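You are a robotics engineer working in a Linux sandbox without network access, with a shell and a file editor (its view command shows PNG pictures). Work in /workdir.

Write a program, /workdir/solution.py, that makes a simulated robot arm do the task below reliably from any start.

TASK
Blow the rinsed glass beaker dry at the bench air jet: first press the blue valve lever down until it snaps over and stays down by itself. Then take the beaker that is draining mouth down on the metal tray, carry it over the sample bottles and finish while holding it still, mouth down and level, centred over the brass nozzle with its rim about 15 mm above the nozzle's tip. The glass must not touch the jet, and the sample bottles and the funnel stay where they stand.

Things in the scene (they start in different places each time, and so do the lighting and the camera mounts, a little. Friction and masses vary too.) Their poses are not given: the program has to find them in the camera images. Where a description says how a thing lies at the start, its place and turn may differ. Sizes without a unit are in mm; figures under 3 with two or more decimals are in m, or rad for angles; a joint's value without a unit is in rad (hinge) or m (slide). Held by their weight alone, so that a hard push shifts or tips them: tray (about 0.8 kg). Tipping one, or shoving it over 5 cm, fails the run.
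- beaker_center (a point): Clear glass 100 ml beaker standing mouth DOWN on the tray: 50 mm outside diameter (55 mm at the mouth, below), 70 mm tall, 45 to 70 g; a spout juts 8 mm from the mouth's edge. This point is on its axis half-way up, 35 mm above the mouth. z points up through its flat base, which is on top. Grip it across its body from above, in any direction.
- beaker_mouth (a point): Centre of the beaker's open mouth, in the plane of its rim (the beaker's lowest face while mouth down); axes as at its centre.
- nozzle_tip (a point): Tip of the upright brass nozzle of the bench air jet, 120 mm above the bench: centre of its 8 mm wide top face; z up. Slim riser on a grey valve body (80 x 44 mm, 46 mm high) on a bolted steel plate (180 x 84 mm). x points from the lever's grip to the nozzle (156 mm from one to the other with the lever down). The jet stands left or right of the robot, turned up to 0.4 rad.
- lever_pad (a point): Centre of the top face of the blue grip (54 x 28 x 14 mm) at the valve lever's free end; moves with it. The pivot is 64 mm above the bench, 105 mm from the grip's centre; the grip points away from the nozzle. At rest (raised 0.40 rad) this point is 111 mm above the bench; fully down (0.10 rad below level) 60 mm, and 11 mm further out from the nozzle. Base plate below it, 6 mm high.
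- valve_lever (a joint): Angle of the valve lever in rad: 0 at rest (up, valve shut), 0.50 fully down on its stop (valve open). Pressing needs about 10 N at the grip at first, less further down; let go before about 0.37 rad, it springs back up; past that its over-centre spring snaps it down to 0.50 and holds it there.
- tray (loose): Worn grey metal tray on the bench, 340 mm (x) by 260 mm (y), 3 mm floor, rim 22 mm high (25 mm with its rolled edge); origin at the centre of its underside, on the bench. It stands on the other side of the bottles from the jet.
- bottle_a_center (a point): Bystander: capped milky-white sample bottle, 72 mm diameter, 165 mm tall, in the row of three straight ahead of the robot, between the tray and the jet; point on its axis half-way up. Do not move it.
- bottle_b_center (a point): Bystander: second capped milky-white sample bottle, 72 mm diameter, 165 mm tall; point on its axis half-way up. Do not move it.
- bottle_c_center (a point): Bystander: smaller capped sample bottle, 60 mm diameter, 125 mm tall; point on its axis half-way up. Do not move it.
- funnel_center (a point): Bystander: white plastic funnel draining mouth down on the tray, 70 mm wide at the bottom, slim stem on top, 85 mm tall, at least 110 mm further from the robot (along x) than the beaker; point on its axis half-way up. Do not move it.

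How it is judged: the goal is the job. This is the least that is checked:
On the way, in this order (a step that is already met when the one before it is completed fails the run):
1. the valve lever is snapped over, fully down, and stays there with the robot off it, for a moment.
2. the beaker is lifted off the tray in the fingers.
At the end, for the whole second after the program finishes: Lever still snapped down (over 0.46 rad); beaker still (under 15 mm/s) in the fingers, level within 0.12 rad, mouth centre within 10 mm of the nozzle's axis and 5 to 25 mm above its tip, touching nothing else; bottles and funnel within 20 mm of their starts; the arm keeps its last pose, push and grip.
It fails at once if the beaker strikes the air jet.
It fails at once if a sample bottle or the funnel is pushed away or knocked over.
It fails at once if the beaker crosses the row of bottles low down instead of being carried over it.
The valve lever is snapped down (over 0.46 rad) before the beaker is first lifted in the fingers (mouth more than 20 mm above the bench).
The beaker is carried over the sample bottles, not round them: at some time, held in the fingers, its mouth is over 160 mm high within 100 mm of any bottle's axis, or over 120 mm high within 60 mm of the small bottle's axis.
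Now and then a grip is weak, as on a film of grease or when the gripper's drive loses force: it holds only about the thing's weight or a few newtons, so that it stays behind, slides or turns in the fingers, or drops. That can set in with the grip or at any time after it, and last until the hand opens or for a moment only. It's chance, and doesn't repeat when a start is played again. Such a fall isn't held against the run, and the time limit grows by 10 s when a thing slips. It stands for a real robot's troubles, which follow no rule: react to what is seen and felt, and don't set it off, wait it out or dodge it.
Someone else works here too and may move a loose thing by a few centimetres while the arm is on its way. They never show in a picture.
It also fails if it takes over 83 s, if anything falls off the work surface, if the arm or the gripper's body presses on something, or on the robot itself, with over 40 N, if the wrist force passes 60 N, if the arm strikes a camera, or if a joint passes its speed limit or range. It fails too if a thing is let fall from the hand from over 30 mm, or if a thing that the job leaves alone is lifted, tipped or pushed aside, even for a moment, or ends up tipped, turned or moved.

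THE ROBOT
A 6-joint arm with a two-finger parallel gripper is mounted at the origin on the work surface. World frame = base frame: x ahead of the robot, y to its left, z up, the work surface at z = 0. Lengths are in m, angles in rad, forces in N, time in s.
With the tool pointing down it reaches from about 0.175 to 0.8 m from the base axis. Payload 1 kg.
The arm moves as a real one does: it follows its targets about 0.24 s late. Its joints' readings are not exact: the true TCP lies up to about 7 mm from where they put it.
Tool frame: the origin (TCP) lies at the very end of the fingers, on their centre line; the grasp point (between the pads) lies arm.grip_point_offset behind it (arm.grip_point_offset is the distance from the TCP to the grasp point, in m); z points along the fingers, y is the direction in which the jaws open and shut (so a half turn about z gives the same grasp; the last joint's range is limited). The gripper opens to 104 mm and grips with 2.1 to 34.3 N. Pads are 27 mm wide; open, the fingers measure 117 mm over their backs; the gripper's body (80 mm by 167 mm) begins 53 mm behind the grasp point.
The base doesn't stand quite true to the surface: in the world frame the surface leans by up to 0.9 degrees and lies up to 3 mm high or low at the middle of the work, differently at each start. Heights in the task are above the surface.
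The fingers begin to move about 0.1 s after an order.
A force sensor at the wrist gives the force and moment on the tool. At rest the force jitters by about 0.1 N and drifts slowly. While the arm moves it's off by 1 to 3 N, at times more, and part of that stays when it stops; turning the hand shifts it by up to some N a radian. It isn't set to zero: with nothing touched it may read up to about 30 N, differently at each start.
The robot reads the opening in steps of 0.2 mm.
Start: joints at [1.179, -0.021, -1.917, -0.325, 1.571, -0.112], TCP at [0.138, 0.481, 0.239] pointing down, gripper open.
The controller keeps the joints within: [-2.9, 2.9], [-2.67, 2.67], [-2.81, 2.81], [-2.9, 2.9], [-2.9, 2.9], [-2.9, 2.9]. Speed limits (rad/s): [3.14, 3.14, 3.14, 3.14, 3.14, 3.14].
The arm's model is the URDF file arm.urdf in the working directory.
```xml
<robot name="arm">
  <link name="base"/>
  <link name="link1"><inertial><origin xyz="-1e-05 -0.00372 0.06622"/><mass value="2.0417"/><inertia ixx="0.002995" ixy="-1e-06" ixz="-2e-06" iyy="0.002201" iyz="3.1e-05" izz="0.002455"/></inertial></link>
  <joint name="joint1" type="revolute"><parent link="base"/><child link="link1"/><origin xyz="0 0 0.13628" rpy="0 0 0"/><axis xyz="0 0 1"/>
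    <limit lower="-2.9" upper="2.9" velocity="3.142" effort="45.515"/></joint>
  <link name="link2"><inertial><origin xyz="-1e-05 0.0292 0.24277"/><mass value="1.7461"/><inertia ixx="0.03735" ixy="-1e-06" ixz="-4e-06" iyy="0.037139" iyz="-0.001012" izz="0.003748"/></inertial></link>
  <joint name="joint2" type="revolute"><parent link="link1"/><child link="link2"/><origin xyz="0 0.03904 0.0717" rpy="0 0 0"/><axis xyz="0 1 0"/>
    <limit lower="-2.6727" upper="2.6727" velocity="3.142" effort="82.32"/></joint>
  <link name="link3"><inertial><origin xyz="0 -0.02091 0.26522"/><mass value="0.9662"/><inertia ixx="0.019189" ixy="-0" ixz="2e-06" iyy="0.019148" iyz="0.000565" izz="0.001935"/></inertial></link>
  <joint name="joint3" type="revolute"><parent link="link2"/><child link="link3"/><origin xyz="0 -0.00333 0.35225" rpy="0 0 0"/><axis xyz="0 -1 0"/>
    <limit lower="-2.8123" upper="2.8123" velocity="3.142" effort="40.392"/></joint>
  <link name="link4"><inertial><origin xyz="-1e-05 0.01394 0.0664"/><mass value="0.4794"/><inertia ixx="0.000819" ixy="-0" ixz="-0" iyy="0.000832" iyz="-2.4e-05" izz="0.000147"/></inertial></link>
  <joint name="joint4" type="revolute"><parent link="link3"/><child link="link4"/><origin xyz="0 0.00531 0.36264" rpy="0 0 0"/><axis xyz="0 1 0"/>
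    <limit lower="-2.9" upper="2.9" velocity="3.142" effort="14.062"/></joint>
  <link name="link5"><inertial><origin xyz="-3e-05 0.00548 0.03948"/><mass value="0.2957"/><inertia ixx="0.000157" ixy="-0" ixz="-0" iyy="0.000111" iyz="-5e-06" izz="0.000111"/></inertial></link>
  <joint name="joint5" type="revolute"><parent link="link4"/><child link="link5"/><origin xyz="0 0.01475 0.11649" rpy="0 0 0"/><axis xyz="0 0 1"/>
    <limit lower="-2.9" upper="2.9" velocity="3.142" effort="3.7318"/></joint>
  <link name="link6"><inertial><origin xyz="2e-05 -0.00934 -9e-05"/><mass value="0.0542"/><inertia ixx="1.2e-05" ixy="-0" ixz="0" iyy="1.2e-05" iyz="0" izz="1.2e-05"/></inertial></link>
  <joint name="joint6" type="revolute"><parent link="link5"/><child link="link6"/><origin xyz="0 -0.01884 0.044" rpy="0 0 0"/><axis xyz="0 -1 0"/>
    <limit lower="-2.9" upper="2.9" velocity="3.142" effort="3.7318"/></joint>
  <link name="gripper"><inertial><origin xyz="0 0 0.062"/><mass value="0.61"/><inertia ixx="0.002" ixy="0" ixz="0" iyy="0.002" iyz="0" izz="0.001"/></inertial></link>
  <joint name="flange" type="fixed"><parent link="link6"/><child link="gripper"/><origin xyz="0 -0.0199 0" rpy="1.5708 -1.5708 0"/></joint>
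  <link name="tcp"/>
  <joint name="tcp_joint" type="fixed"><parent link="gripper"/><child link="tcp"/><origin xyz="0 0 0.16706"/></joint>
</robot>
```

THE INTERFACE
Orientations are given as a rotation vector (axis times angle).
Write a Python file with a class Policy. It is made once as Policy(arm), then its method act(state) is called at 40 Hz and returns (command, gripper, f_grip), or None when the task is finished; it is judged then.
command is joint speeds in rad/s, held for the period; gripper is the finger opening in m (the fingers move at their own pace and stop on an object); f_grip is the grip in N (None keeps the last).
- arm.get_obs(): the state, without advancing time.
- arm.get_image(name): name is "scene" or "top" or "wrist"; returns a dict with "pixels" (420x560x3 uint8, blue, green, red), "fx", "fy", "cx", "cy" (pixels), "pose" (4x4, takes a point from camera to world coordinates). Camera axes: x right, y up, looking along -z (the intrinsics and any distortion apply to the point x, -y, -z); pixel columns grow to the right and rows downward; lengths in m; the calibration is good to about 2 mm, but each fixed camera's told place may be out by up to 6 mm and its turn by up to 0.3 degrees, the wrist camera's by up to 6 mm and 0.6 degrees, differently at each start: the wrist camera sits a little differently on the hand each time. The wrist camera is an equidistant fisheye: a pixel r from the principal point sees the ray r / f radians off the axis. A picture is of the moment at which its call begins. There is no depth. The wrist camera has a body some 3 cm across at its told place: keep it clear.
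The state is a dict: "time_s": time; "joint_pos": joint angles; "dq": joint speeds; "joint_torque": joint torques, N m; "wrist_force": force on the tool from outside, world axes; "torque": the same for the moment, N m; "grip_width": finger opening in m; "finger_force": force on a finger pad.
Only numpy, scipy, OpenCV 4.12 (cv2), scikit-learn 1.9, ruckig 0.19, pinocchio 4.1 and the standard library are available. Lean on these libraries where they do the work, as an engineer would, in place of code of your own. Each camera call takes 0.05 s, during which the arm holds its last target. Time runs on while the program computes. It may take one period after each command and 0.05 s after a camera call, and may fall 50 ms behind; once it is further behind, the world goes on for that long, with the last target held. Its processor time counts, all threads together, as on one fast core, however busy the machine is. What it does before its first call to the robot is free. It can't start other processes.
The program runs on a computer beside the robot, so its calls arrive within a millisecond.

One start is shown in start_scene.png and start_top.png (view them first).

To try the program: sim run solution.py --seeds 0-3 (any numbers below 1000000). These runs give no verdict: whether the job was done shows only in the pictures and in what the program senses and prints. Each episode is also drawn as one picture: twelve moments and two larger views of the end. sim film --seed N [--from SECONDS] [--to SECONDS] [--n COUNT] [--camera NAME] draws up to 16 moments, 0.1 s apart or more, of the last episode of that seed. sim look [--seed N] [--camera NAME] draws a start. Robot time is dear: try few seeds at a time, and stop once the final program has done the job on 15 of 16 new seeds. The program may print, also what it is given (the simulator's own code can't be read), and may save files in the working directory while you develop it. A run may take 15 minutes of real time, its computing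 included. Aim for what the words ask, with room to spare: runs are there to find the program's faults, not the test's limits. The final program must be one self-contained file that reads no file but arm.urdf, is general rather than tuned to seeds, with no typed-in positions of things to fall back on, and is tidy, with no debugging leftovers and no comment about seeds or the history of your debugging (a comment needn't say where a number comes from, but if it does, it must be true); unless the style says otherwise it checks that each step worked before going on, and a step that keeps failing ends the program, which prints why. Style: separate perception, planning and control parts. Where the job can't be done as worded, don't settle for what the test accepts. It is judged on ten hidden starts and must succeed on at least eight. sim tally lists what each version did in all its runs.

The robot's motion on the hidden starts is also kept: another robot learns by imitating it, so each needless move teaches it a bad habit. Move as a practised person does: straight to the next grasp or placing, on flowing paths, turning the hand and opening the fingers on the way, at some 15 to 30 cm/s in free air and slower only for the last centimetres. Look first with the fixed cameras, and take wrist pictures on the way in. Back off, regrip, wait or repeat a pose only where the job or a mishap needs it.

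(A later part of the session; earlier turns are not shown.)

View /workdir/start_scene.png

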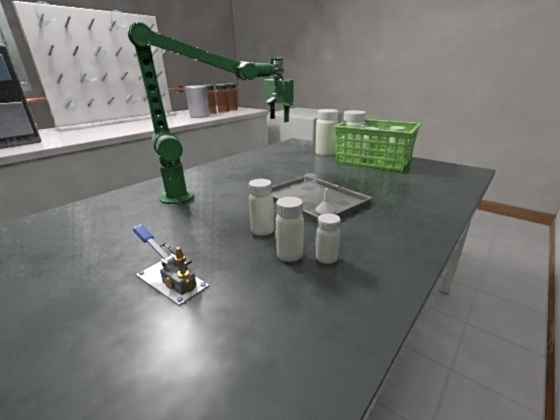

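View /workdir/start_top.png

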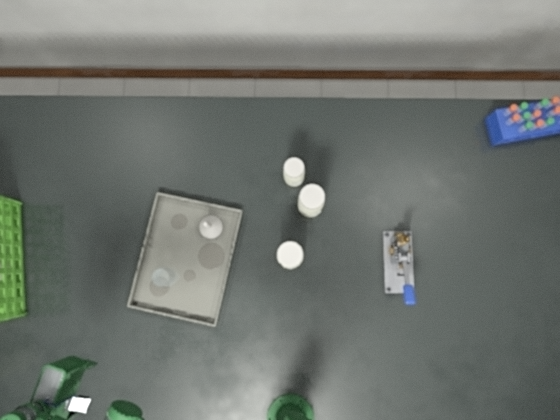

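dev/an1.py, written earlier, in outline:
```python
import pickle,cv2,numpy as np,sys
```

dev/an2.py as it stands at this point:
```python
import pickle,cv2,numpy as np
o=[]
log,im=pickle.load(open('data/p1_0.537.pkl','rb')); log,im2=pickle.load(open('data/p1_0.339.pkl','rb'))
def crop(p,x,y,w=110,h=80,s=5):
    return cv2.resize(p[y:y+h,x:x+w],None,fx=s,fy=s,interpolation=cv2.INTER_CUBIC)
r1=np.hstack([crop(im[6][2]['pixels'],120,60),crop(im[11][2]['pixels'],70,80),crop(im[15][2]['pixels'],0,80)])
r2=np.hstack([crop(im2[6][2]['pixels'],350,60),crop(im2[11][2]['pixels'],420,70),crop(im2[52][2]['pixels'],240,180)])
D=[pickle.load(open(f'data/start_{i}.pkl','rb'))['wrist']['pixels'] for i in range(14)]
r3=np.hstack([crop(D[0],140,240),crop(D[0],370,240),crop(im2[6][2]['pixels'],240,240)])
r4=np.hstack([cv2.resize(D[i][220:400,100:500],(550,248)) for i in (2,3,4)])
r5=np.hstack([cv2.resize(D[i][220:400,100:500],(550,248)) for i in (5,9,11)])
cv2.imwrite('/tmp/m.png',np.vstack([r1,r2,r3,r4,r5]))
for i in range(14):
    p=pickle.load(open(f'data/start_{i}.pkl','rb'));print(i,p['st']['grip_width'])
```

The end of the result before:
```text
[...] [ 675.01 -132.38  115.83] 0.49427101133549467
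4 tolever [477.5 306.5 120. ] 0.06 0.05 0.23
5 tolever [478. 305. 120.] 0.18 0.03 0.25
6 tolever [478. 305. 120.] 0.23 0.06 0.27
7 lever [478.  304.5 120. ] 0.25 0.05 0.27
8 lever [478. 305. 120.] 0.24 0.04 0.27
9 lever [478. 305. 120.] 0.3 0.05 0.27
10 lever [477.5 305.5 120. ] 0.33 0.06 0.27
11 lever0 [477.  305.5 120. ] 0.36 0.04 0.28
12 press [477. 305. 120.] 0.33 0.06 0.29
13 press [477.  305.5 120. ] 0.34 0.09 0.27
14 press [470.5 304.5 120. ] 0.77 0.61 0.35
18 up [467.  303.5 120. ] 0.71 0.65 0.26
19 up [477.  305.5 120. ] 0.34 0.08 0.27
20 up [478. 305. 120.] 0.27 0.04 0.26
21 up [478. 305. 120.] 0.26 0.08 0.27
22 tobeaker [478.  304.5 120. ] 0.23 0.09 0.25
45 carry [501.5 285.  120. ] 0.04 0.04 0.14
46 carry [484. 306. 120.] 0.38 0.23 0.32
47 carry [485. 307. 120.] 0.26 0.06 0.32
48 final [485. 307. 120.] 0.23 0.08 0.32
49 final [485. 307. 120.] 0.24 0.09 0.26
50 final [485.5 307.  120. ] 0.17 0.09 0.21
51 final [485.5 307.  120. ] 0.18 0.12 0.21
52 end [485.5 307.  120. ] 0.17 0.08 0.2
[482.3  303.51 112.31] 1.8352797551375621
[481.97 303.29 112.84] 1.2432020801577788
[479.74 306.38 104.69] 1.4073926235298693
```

```bash
cd /workdir; cat > dev/an4.py <<'E'
import pickle,numpy as np,sys
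sys.path.insert(0,'dev'); from an1 import plot
from scipy.optimize import least_squares
from scipy.signal import lfilter
np.set_printoptions(precision=4,suppress=True,linewidth=200)
for f in ['0.339','0.537']:
    log,im=pickle.load(open(f'data/p1_{f}.pkl','rb'))
    t=np.array([l[0]['time_s'] for l in log]); Q=np.array([l[0]['joint_pos'] for l in log]); C=np.array([l[1] for l in log])
    tk=np.r_[t[1:]-.025,t[1:]]; ck=np.r_[np.vstack([Q[:1],C[:-2]]),C[:-1]]; o=np.argsort(tk+np.r_[t[1:]*0+1e-6,t[1:]*0]); tk=tk[o];ck=ck[o]
    T=np.arange(0,t[-1],.001)
    def model(p):
        U=np.array([np.interp(T-p[0],tk,ck[:,j]) for j in range(6)])-Q[0][:,None]
        for tau in p[1:3]:
            a=np.exp(-.001/max(tau,1e-4)); U=lfilter([1-a],[1,-a],U)
        return np.array([np.interp(t,T,u) for u in U]).T+Q[0]
    def res(p):
        e=(Q-model(p))[20:]; return (e-e.mean(0)).ravel()
    r=least_squares(res,[.05,.1,.08]); print(r.x,r.x.sum(),r.fun.reshape(-1,6).std(0)*1000)
    plot([('e',Q-model(r.x)),('dq',[l[0]['dq'] for l in log]),('dq num',np.gradient(Q,t,axis=0))],t,'/tmp/p.png',H=300)
E
python dev/an4.py
```

View /tmp/p.png

```text
[0.051  0.0935 0.0935] 0.23788519720795348 [1.4459 1.0353 1.236  0.7225 0.9861 1.0136]
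[0.0483 0.0944 0.0944] 0.23702704057303356 [1.3692 1.0321 1.2748 0.6065 1.2454 1.2765]
```

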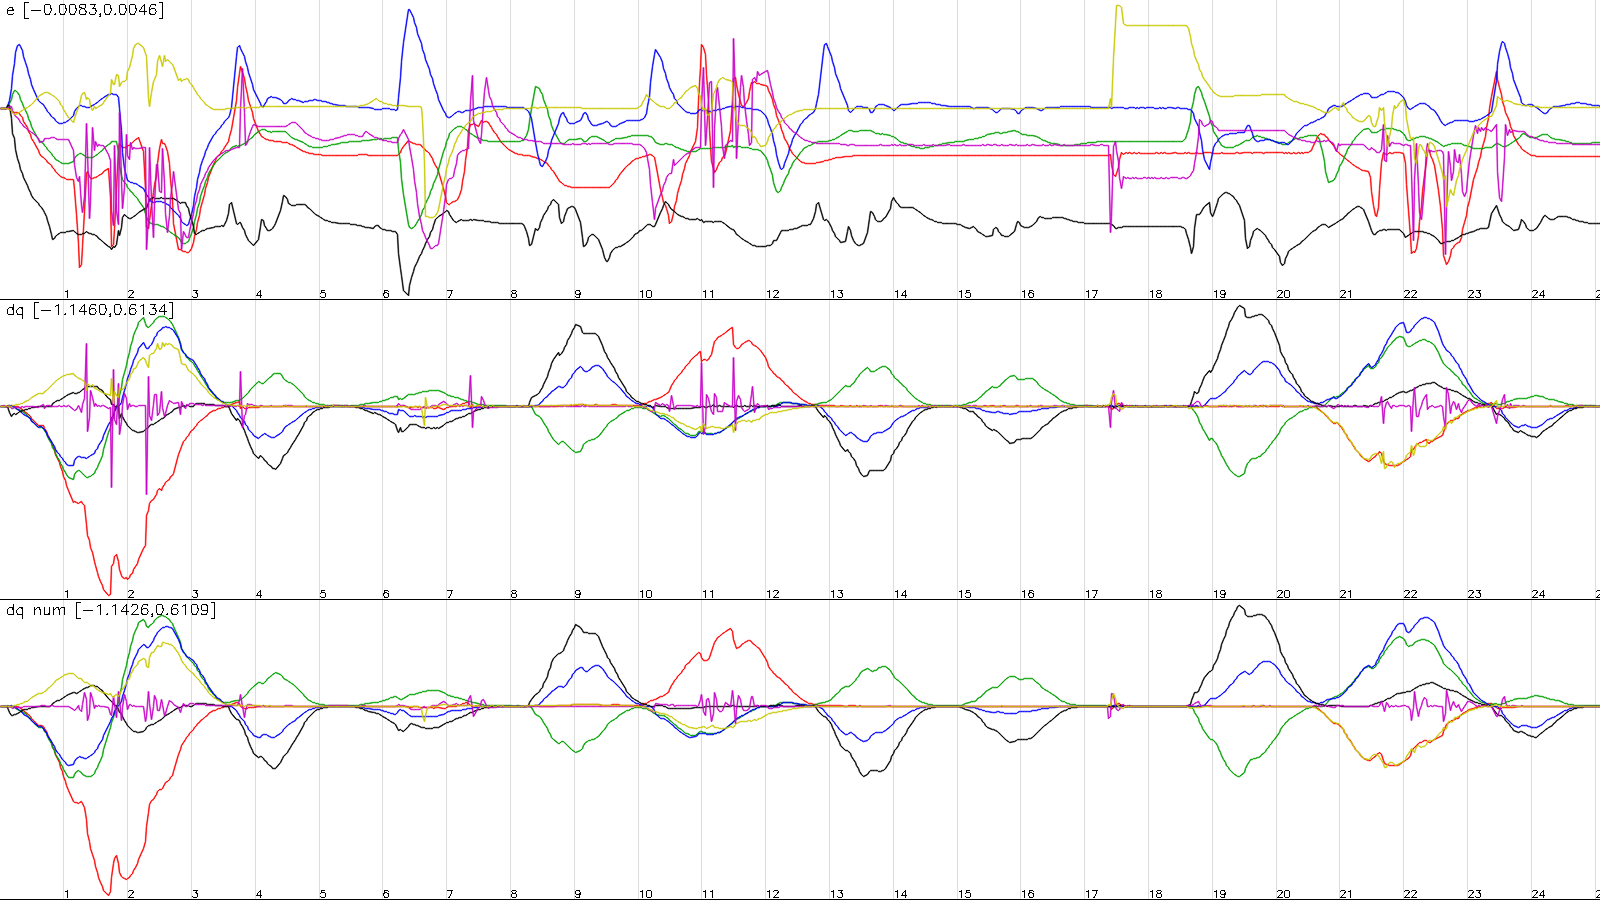

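```bash
cd /workdir; cat > dev/p_head.py <<'E'
"""Open the bench air jet's valve, then hold the rinsed beaker mouth down over its nozzle.

Perception turns pictures into poses, planning turns poses into collision-free strokes, control
follows the strokes and reads the senses; Policy strings them together and checks every step.

A pose is (x, y, z, yaw, pitch). The hand frame has its origin at the TCP, x towards the wrist
camera, y along the jaws' travel and z up the fingers. The beaker frame has its origin at the
centre of the mouth and z towards the base.
"""
import os
from collections import namedtuple
from functools import cached_property

import cv2
import numpy as np
import pinocchio as pin
import ruckig
from scipy.optimize import least_squares

cv2.setNumThreads(1)

DT = 0.025
PICTURE_TIME = 0.05

BEAKER_RADIUS, MOUTH_RADIUS, BEAKER_HEIGHT = 0.025, 0.0275, 0.070
TRAY_HALF, TRAY_FLOOR, TRAY_RIM = np.array([0.170, 0.130]), 0.003, 0.025
FUNNEL_RADIUS, FUNNEL_HEIGHT = 0.035, 0.085
BOTTLES = ((0.036, 0.165), (0.036, 0.165), (0.030, 0.125))      # radius, height
NOZZLE_HEIGHT, NOZZLE_GAP = 0.120, 0.015
LEVER_PIVOT = np.array([-0.0508, 0.0, 0.064 - NOZZLE_HEIGHT])   # from the nozzle tip, jet axes
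LEVER_LENGTH, LEVER_RAISED, LEVER_DOWN = 0.105, 0.40, 0.50
LEVER_GRIP_HALF = np.array([0.027, 0.014, 0.007])

Post = namedtuple("Post", "x y radius height")                  # an upright cylinder on the bench


class StepFailed(Exception):
    """A step cannot be completed; the message says why."""


def frame(pose):
    """4x4 transform of a pose."""
    x, y, z, yaw, pitch = pose
    cy, sy, cp, sp = np.cos(yaw), np.sin(yaw), np.cos(pitch), np.sin(pitch)
    return np.array([[cy * cp, -sy, cy * sp, x], [sy * cp, cy, sy * sp, y], [-sp, 0, cp, z], [0, 0, 0, 1]])


def carry(transform, points):
    """Points taken through a 4x4 transform."""
    return points @ transform[:3, :3].T + transform[:3, 3]


def circle(angles):
    """Horizontal unit vectors at the given angles."""
    return np.stack([np.cos(angles), np.sin(angles), np.zeros_like(angles)], -1)


def square_grid(reach, step):
    """Horizontal offsets covering a square."""
    ticks = np.arange(-reach, reach + step / 2, step)
    return np.stack(np.meshgrid(ticks, ticks, [0.0]), -1).reshape(-1, 3)


E
cat > dev/p_perc.py <<'E'
# ------------------------------------------------------------------------------------ perception

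class View:
    """One calibrated picture and the colour features taken from it."""

    LOG = np.log(np.arange(256, dtype=np.float32) + 4)

    def __init__(self, image, pose, fisheye):
        self.pixels, self.pose, self.fisheye = image["pixels"], pose, fisheye
        self.focal = np.array([image["fx"], -image["fy"]])
        self.centre = np.array([image["cx"], image["cy"]])
        self.eye = pose[:3, 3]

    def project(self, points):
        """Pixels of world points; single-precision points stay single."""
        kind = points.dtype
        x, y, z = (self.pose[:3, :3].T.astype(kind) @ (points.reshape(-1, 3) - self.eye.astype(kind)).T)
        if self.fisheye:
            off_axis = np.sqrt(x * x + y * y) + 1e-9
            scale = np.arctan2(off_axis, -z) / off_axis
        else:
            scale = -1 / z
        (fx, fy), (cx, cy) = self.focal.tolist(), self.centre.tolist()
        return np.stack([cx + fx * scale * x, cy + fy * scale * y], -1).reshape(*points.shape[:-1], 2)

    def ray(self, pixel):
        """World direction seen by a pixel."""
        d = (np.asarray(pixel) - self.centre) / self.focal
        r = np.linalg.norm(d) + 1e-9
        return self.pose[:3, :3] @ (np.r_[d * np.sin(r) / r, -np.cos(r)] if self.fisheye else np.r_[d, -1])

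    def at_height(self, pixel, z):
        ray = self.ray(pixel)
        return self.eye + ray * (z - self.eye[2]) / ray[2]

    @staticmethod
    def read(feature, pixels):
        """A feature image's values at an (n, m, 2) array of pixels."""
        return cv2.remap(feature, pixels.astype(np.float32), None, cv2.INTER_LINEAR, borderMode=cv2.BORDER_REPLICATE)

    def sample(self, feature, points):
        return self.read(feature, self.project(points.astype(np.float32)))

    def mix(self, blue, green, red, blur=0.0):
        """Weighted sum of the log colour channels; weights adding up to zero ignore the shading."""
        mixed = cv2.transform(self.logs, np.array([[blue, green, red]], np.float32))
        return cv2.GaussianBlur(mixed, (0, 0), blur) if blur else mixed

    @cached_property
    def logs(self):
        return cv2.LUT(self.pixels, self.LOG)

    @cached_property
    def brightness(self):
        return self.mix(1 / 3, 1 / 3, 1 / 3)

    @cached_property
    def tint(self):
        """High for the bench, low for the tray and the bottles, lowest for brass."""
        return self.mix(0.5, 0.5, -1, blur=0.8)

    @cached_property
    def glass(self):
        """Rises with each layer of glass, which is cooler than the tray and lighter than the bench."""
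        return self.mix(0.54, 0.54, -0.96, blur=0.9)

    @cached_property
    def blue(self):
        return self.mix(1, 0, -1, blur=0.7) > 0.33

    @cached_property
    def green(self):
        return self.mix(-0.5, 1, -0.5, blur=0.7)

    @cached_property
    def robot(self):
        """1 on and next to the robot's green paint."""
        return cv2.dilate((self.green > 0.12).astype(np.uint8), np.ones((5, 5), np.uint8)).astype(np.float32)


def wrist_mount_shift(view, hand, opening):
    """Hand-frame error of the wrist camera's told place, from where it sees the open fingertips."""
    tips = np.array([[0.012, side * (opening / 2 + 0.0053), 0.0] for side in (1, -1)])
    _, labels = cv2.connectedComponents((view.green > 0.2).astype(np.uint8))
    gripper = labels == np.bincount(labels[-1][labels[-1] > 0], minlength=1).argmax()
    seen = []
    for column, _ in view.project(carry(hand, tips)).astype(int):
        rows, columns = np.nonzero(gripper[:, column - 35:column + 35])
        if not len(rows):
            raise StepFailed("the wrist camera does not see the fingers")
        end = rows <= rows.min() + 2
        seen.append([columns[end].mean() + column - 35, rows[end].mean()])

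    def misfit(shift):
        return np.r_[(view.project(carry(hand, tips - shift)) - seen).ravel() / 0.5, shift / 0.004]

    return np.clip(least_squares(misfit, np.zeros(3), x_scale=0.001).x, -0.009, 0.009)


class Jet:
    """The air jet: nozzle tip and heading, refined with every wrist sighting."""

    def __init__(self, tip, yaw):
        self.first_guess = np.r_[tip, yaw]
        self.tip, self.yaw = np.array(tip), yaw
        self.tip_sightings, self.grip_sightings = [], []

    @staticmethod
    def grip_frame(tip, yaw, angle):
        """Frame at the middle of the blue grip, with the lever at the given angle."""
        lever = frame([*tip, yaw, 0]) @ frame([*LEVER_PIVOT, 0, LEVER_RAISED - angle])
        return lever @ frame([-LEVER_LENGTH, 0, 0, 0, 0])

    def pad(self, angle, outward=0.0):
        """A point on the grip's top face."""
        return carry(self.grip_frame(self.tip, self.yaw, angle), np.array([-outward, 0, LEVER_GRIP_HALF[2]]))

    def grip_outline(self, view, angle):
        corners = np.stack(np.meshgrid(*[[-1, 1]] * 3), -1).reshape(-1, 3) * LEVER_GRIP_HALF
        pixels = view.project(carry(self.grip_frame(self.tip, self.yaw, angle), corners))
        mask = np.zeros(view.blue.shape, np.uint8)
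        cv2.fillConvexPoly(mask, cv2.convexHull(np.round(pixels * 8).astype(np.int32)), 1, shift=3)
        return mask > 0

    def see_grip(self, view):
        """Centre of the raised grip's blue patch, or None unless it is wholly in sight."""
        expected = self.grip_outline(view, 0.0)
        _, labels, stats, centres = cv2.connectedComponentsWithStats(view.blue.astype(np.uint8))
        touched = labels[expected & view.blue]
        if not len(touched):
            return None
        patch = np.bincount(touched).argmax()
        left, top, width, height, area = stats[patch]
        inside = min(left, top) > 0 and left + width < labels.shape[1] and top + height < labels.shape[0]
        if inside and 0.7 < area / expected.sum() < 1.3 and view.robot[labels == patch].mean() < 0.01:
            return centres[patch]
        return None

    def see_tip(self, view, reach):
        """Pixel of the nozzle's dark bore in its bright brass ring, or None."""
        pixel = view.project(self.tip)
        if np.any(pixel < 30) or np.any(pixel > np.array(view.pixels.shape[1::-1]) - 30):
            return None
        red, brass = view.mix(0, 0, 1), view.mix(-1, 0, 1)
        spokes = circle(np.arange(12) * np.pi / 6)

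        def ring_score(places):
            places = places[:, None]
            ring = view.sample(red, places + 0.003 * spokes)
            bore = view.sample(red, places + 0.0007 * spokes[::3]).mean(1)
            around = view.sample(red, places + 0.0055 * spokes).mean(1)
            colour = view.sample(brass, places + 0.003 * spokes).min(1)
            level = ring.mean(1)
            contrast = np.minimum(level - ring.std(1) - bore, 2 * (level - around) + 0.1)
            return contrast * np.clip(colour / 0.12, 0, 1)

        places = self.tip + square_grid(reach, 0.0008)
        score = ring_score(places)
        best = places[score.argmax()]
        rival = score[np.linalg.norm(places - best, axis=1) > 0.004].max()
        places = best + square_grid(0.0008, 0.0002)
        score = ring_score(places)
        return view.project(places[score.argmax()]) if score.max() > max(0.05, 1.5 * rival) else None

    def observe_raised(self, view):
        """Refine the pose from a wrist picture taken before the lever is pressed."""
        grip = self.see_grip(view)
        if grip is not None:
            self.grip_sightings.append((view, grip))
            self.solve()
        tip = self.see_tip(view, 0.010 if self.tip_sightings else 0.020)
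        if tip is not None:
            self.tip_sightings.append((view, tip))
            self.solve()

    def solve(self):
        def misfit(p):
            grip = self.grip_frame(p[:3], p[3], 0.0)[:3, 3]
            return np.concatenate([(p - self.first_guess) / [0.010, 0.010, 0.005, 0.06]]
                                  + [(view.project(p[:3]) - pixel) / 1.0 for view, pixel in self.tip_sightings]
                                  + [(view.project(grip) - pixel) / 1.5 for view, pixel in self.grip_sightings])

        fit = least_squares(misfit, np.r_[self.tip, self.yaw], loss="soft_l1", x_scale=[1, 1, 1, 10], ftol=1e-3).x
        self.tip, self.yaw = fit[:3], fit[3]

    def observe_tip(self, view):
        """Move the tip sideways onto its line of sight in this picture. True if it was seen."""
        pixel = self.see_tip(view, 0.014)
        if pixel is not None:
            self.tip = view.at_height(pixel, self.tip[2])
        return pixel is not None

    def lever_is_down(self, view):
        """Whether the blue patch matches the lever on its stop better than at rest."""
        down, up = self.grip_outline(view, LEVER_DOWN), self.grip_outline(view, 0.0)
        clear = view.robot == 0
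        blue = view.blue & (cv2.dilate((down | up).astype(np.uint8), np.ones((15, 15), np.uint8)) > 0)
        fit_down, fit_up = ((shape & blue & clear).sum() / max(((shape | blue) & clear).sum(), 1) for shape in (down, up))
        return fit_down > max(fit_up, 0.5)


class Outline:
    """The beaker's visible edges from one viewpoint, as pairs of points either side of each edge."""

    def __init__(self, eye):
        towards = np.arctan2(eye[1], eye[0])
        half = np.arccos(min(BEAKER_RADIUS / (np.hypot(eye[0], eye[1]) + 1e-9), 1.0))
        up = np.array([0.0, 0.0, 1.0])
        base = circle(towards + np.arange(28) * np.pi / 14)
        near = circle(towards + np.linspace(-half, half, 11))
        far = circle(towards + np.pi + np.linspace(-0.9, 0.9, 9))
        sides = circle(towards + np.repeat([-half, half], 5))
        heights = np.tile(np.linspace(0.016, 0.060, 5), 2)[:, None]
        self.points = np.vstack([BEAKER_RADIUS * base + BEAKER_HEIGHT * up, MOUTH_RADIUS * near,
                                 FAR_RADIUS * far, BEAKER_RADIUS * sides + heights * up])
        self.outward = np.vstack([base, near, -far, sides])         # towards fewer layers of glass
        self.along = np.vstack([np.cross(up, np.vstack([base, near, far])), np.tile(up, (10, 1))])

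    @classmethod
    def seen_from(cls, view, beaker):
        return cls(carry(np.linalg.inv(beaker), view.eye))


FAR_RADIUS = 0.026


def edge_scores(view, points, outward, band):
    """For each row of edge points, how much of it has glass on the inner side (-1 to 1)."""
    step = view.sample(view.glass, points - band * outward) - view.sample(view.glass, points + band * outward)
    return np.tanh(step / 0.012).mean(1)


def beaker_scores(view, beaker, offsets, band):
    """Edge scores of the beaker (a 4x4 transform) shifted by each of the offsets."""
    outline = Outline.seen_from(view, beaker)
    points = carry(beaker, outline.points).astype(np.float32) + offsets[:, None].astype(np.float32)
    return edge_scores(view, points, (outline.outward @ beaker[:3, :3].T).astype(np.float32), band)


def fit_beaker(view, place, start, prior, spread, reaches=(6, 3)):
    """Fit the beaker's edges to a picture.

    place maps parameters to the beaker's 4x4 transform; prior and spread say what is expected of
    them. Returns the parameters and the share of the unhidden edge points that agree with them.
    """
    params, support = np.array(start, float), 0.0
    for reach in reaches:
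        beaker = place(params)
        outline = Outline.seen_from(view, beaker)
        pixels = view.project(carry(beaker, outline.points))
        tangent = view.project(carry(beaker, outline.points + 1e-4 * outline.along)) - pixels
        tangent /= np.linalg.norm(tangent, axis=1, keepdims=True) + 1e-12
        normal = view.project(carry(beaker, outline.points + 1e-4 * outline.outward)) - pixels
        normal -= tangent * np.sum(normal * tangent, 1, keepdims=True)
        normal /= np.linalg.norm(normal, axis=1, keepdims=True) + 1e-12

        across = np.arange(-reach - 1, reach + 1.1, 0.25)
        line = pixels[:, None] + across[:, None] * normal[:, None]
        profile = np.mean([view.read(view.glass, line + k * tangent[:, None]) for k in (-2, 0, 2)], 0)
        fall = profile[:, :-8] - profile[:, 8:]
        peak = fall.argmax(1)
        shown = view.read(view.robot, line).max(1) == 0
        found = shown & (fall.max(1) > 0.003) & (peak > 0) & (peak < fall.shape[1] - 1)
        if found.sum() < 12:
            return params, 0.0
        edges = (pixels + across[4:-4][peak, None] * normal)[found]

        def misfit(p):
            gap = np.sum((view.project(carry(place(p), outline.points[found])) - edges) * normal[found], 1)
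            return np.r_[np.arcsinh(gap / 0.4) * 0.6, (p - prior) / spread]

        fit = least_squares(misfit, params, x_scale=spread, loss="soft_l1", ftol=1e-3)
        params = fit.x
        support = np.sum(np.abs(np.sinh(fit.fun[:found.sum()] / 0.6) * 0.4) < 1.2) / shown.sum()
    return params, support


def see_standing_beaker(view, guess, reach):
    """Mouth centre of the beaker standing within reach of the guess, or None."""
    offsets = square_grid(reach, 0.003)
    start = guess + offsets[beaker_scores(view, frame([*guess, 0, 0]), offsets, 0.003).argmax()]
    mouth, support = fit_beaker(view, lambda p: frame([*p, 0, 0]), start, start, np.array([0.01, 0.01, 0.005]))
    return mouth, support


class BenchMap:
    """The top picture resampled on a grid lying on the bench."""

    STEP, CORNER, HEIGHT = 0.003, np.array([0.10, -0.66]), 0.02

    def __init__(self, view):
        self.view = view
        x, y = np.meshgrid(np.arange(self.CORNER[0], 0.90, self.STEP), np.arange(self.CORNER[1], 0.66, self.STEP))
        self.pixels = view.project(np.stack([x, y, np.full_like(x, self.HEIGHT)], -1).astype(np.float32))
        self.tint = view.read(view.tint, self.pixels)
        self.tint -= np.median(self.tint)
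        self.brightness = view.read(view.brightness, self.pixels)

    def point(self, cell, z):
        """The point at height z that shows at a (column, row) of the map."""
        on_map = np.r_[self.CORNER + self.STEP * np.asarray(cell), self.HEIGHT]
        return self.view.at_height(self.view.project(on_map), z)

    def blobs(self, mask):
        _, _, stats, centres = cv2.connectedComponentsWithStats(mask.astype(np.uint8))
        return zip(stats[1:, cv2.CC_STAT_AREA] * self.STEP ** 2, centres[1:])

    def depth_inside(self, mask):
        return cv2.distanceTransform(mask.astype(np.uint8), cv2.DIST_L2, 5) * self.STEP

    def find_jet(self):
        """The jet is a grip-sized blue patch with a large brass patch at the right distance."""
        blue = self.view.read(self.view.blue.astype(np.float32), self.pixels) > 0.5
        grips = [self.point(cell, 0.105) for area, cell in self.blobs(blue) if 0.0010 < area < 0.0040]
        brass = [(area, self.point(cell, 0.075)) for area, cell in self.blobs(self.tint < -0.17)]
        pairs = [(area, (nozzle - grip)[:2], grip) for grip in grips for area, nozzle in brass
                 if 0.125 < np.linalg.norm((nozzle - grip)[:2]) < 0.175 and nozzle[0] - grip[0] > 0.10]
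        if not pairs:
            raise StepFailed("the air jet is not in the top picture")
        _, heading, grip = max(pairs, key=lambda pair: pair[0])
        yaw = np.arctan2(heading[1], heading[0])
        tip = grip - Jet.grip_frame(np.zeros(3), yaw, 0.0)[:3, 3]
        return Jet([*tip[:2], NOZZLE_HEIGHT], yaw)

    def find_tray(self):
        """Pose of the tray: the widest warm patch."""
        warm = (self.tint < -0.03).astype(np.uint8)
        cv2.drawContours(warm, cv2.findContours(warm, cv2.RETR_EXTERNAL, cv2.CHAIN_APPROX_SIMPLE)[0], -1, 1, -1)
        warm[[0, -1]] = warm[:, [0, -1]] = 0
        inset = 0.085
        cores = cv2.findContours((self.depth_inside(warm) > inset).astype(np.uint8),
                                 cv2.RETR_EXTERNAL, cv2.CHAIN_APPROX_SIMPLE)[0]
        if not cores:
            raise StepFailed("the tray is not in the top picture")
        centre, (width, height), degrees = cv2.minAreaRect(max(cores, key=cv2.contourArea))
        yaw = np.radians(degrees) + (np.pi / 2 if height > width else 0)
        return np.r_[self.point(centre, self.HEIGHT)[:2], 0, (yaw + np.pi / 2) % np.pi - np.pi / 2, 0]

    def find_bottles(self, tray, jet):
        """The three widest white patches between the tray and the jet, large bottles first."""
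        rows, columns = np.indices(self.tint.shape)
        cells = np.stack([columns, rows, 0 * rows], -1) * self.STEP + np.r_[self.CORNER, 0]
        on_tray = np.all(np.abs(carry(np.linalg.inv(frame(tray)), cells)[..., :2]) < TRAY_HALF - 0.005, -1)
        between = (cells[..., 1] - tray[1]) * (cells[..., 1] - jet.tip[1]) < 0
        white = (self.tint < -0.025) & (self.brightness > np.median(self.brightness[on_tray]) + 0.08)
        depth = self.depth_inside(white & between & ~on_tray)
        bottles = []
        for radius, height in BOTTLES:
            row, column = np.unravel_index(cv2.GaussianBlur(depth, (0, 0), 1.5).argmax(), depth.shape)
            if depth[row, column] < 0.018:
                raise StepFailed("fewer than three bottles are in the top picture")
            bottles.append(Post(*self.point((column, row), 0.8 * height)[:2], radius, height))
            cv2.circle(depth, (int(column), int(row)), int(0.05 / self.STEP), 0, -1)
        return bottles


def find_on_tray(view, tray):
    """The beaker's mouth centre and the funnel: the best pair with the funnel further out."""
    grid = square_grid(TRAY_HALF[0], 0.004)
    offsets = grid[np.all(np.abs(grid[:, :2]) < TRAY_HALF - 0.028, 1)] @ frame(tray)[:3, :3].T
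    centre = np.r_[tray[:2], TRAY_FLOOR]
    places = centre + offsets
    spokes = circle(np.arange(16) * np.pi / 8)
    ring = places[:, None] + FUNNEL_RADIUS * spokes
    inner, outer = (view.sample(view.brightness, ring + side * 0.005 * spokes) for side in (-1, 1))
    funnel_score = np.tanh((inner - outer) / 0.1).mean(1) + edge_scores(view, ring, spokes, 0.005)
    beaker_score = beaker_scores(view, frame([*centre, 0, 0]), offsets, 0.005)
    order = np.argsort(places[:, 0])
    best_nearer = np.r_[-9, np.maximum.accumulate(beaker_score[order])]
    nearer = np.searchsorted(places[order, 0], places[:, 0] - 0.07)
    funnel = places[(funnel_score + best_nearer[nearer]).argmax()]
    beaker_score[places[:, 0] > funnel[0] - 0.07] = -9
    return places[beaker_score.argmax()], Post(*funnel[:2], FUNNEL_RADIUS, FUNNEL_HEIGHT), beaker_score, places


E
cat > dev/t_top.py <<'E'
import pickle,time,glob,sys
exec(open('dev/p_head.py').read()+open('dev/p_perc.py').read())
np.set_printoptions(precision=3,suppress=True,linewidth=200)
o=[]
for i in range(14):
    d=pickle.load(open(f'data/start_{i}.pkl','rb')); t0=time.time(); v=View(d['top'],d['top']['pose'],False)
    m=BenchMap(v); jet=m.find_jet(); tray=m.find_tray(); B=m.find_bottles(tray,jet); t1=time.time(); b,f,sc,pl=find_on_tray(v,tray)
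    print(i,jet.tip,round(jet.yaw,2),tray,b,sc.max().round(2),sc[np.linalg.norm(pl-b,axis=1)>.03].max().round(2),round(t1-t0,3),round(time.time()-t1,3))
    S=2;im=cv2.resize(v.pixels,None,fx=S,fy=S,interpolation=cv2.INTER_CUBIC)
    def dr(P,c,closed=True): cv2.polylines(im,[((v.project(P)+.5)*S-.5).round().astype(np.int32)],closed,c,1)
    C=circle(np.linspace(0,6.28,30))
    for p in B+[f]: dr(C*p.radius+[p.x,p.y,p.height if p is not f else 0],(0,0,255))
    dr(C*.025+b+[0,0,.07],(255,0,0)); dr(np.array([jet.tip,jet.pad(0)]),(0,255,0))
    dr(carry(frame(tray),np.array([[1,1,1],[1,-1,1],[-1,-1,1],[-1,1,1]])*[.17,.13,.025]),(0,255,255))
    o.append(im[200:680,220:950])
o+=[o[0]*0]
cv2.imwrite('/tmp/m.png',cv2.resize(np.vstack([np.hstack(o[i:i+3]) for i in range(0,15,3)]),None,fx=.8,fy=.8,interpolation=cv2.INTER_AREA))
E
OMP_NUM_THREADS=1 python dev/t_top.py
```

View /tmp/m.png

```text
0 [ 0.682 -0.133  0.12 ] 0.11 [ 0.565  0.216  0.    -0.105  0.   ] [0.452 0.153 0.003] 0.82 0.54 0.04 0.038
1 [0.483 0.304 0.12 ] 0.24 [ 0.637 -0.235  0.     0.412  0.   ] [ 0.544 -0.256  0.003] 0.81 0.51 0.03 0.034
2 [0.616 0.211 0.12 ] 0.23 [ 0.635 -0.253  0.     0.207  0.   ] [ 0.579 -0.287  0.003] 0.78 0.46 0.027 0.032
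3 [ 0.67 -0.23  0.12] -0.0 [ 0.456  0.284  0.    -0.048  0.   ] [0.391 0.241 0.003] 0.78 0.51 0.028 0.033
4 [ 0.594 -0.245  0.12 ] -0.23 [ 0.626  0.296  0.    -0.083  0.   ] [0.577 0.262 0.003] 0.79 0.5 0.027 0.032
5 [0.663 0.254 0.12 ] -0.08 [ 0.527 -0.353  0.    -0.25   0.   ] [ 0.535 -0.311  0.003] 0.65 0.46 0.028 0.037
6 [ 0.547 -0.132  0.12 ] 0.16 [0.537 0.27  0.    0.4   0.   ] [0.453 0.297 0.003] 0.85 0.47 0.037 0.039
7 [ 0.536 -0.198  0.12 ] -0.37 [ 0.6    0.205  0.    -0.24   0.   ] [0.601 0.22  0.003] 0.83 0.55 0.031 0.036
8 [ 0.625 -0.187  0.12 ] -0.03 [0.528 0.329 0.    0.373 0.   ] [0.476 0.28  0.003] 0.82 0.54 0.027 0.032
9 [ 0.536 -0.116  0.12 ] 0.32 [ 0.643  0.187  0.    -0.503  0.   ] [0.582 0.296 0.003] 0.84 0.55 0.028 0.034
10 [0.562 0.236 0.12 ] 0.13 [ 0.482 -0.34   0.    -0.464  0.   ] [ 0.519 -0.28   0.003] 0.71 0.43 0.026 0.032
11 [0.495 0.338 0.12 ] -0.38 [ 0.513 -0.36   0.     0.     0.   ] [ 0.511 -0.394  0.003] 0.72 0.45 0.027 0.034
12 [ 0.611 -0.273  0.12 ] 0.14 [0.461 0.194 0.    0.124 0.   ] [0.5   0.253 0.003] 0.76 0.54 0.028 0.033
13 [0.583 0.182 0.12 ] 0.07 [ 0.565 -0.385  0.     0.062  0.   ] [ 0.511 -0.386  0.003] 0.76 0.39 0.028 0.035
```

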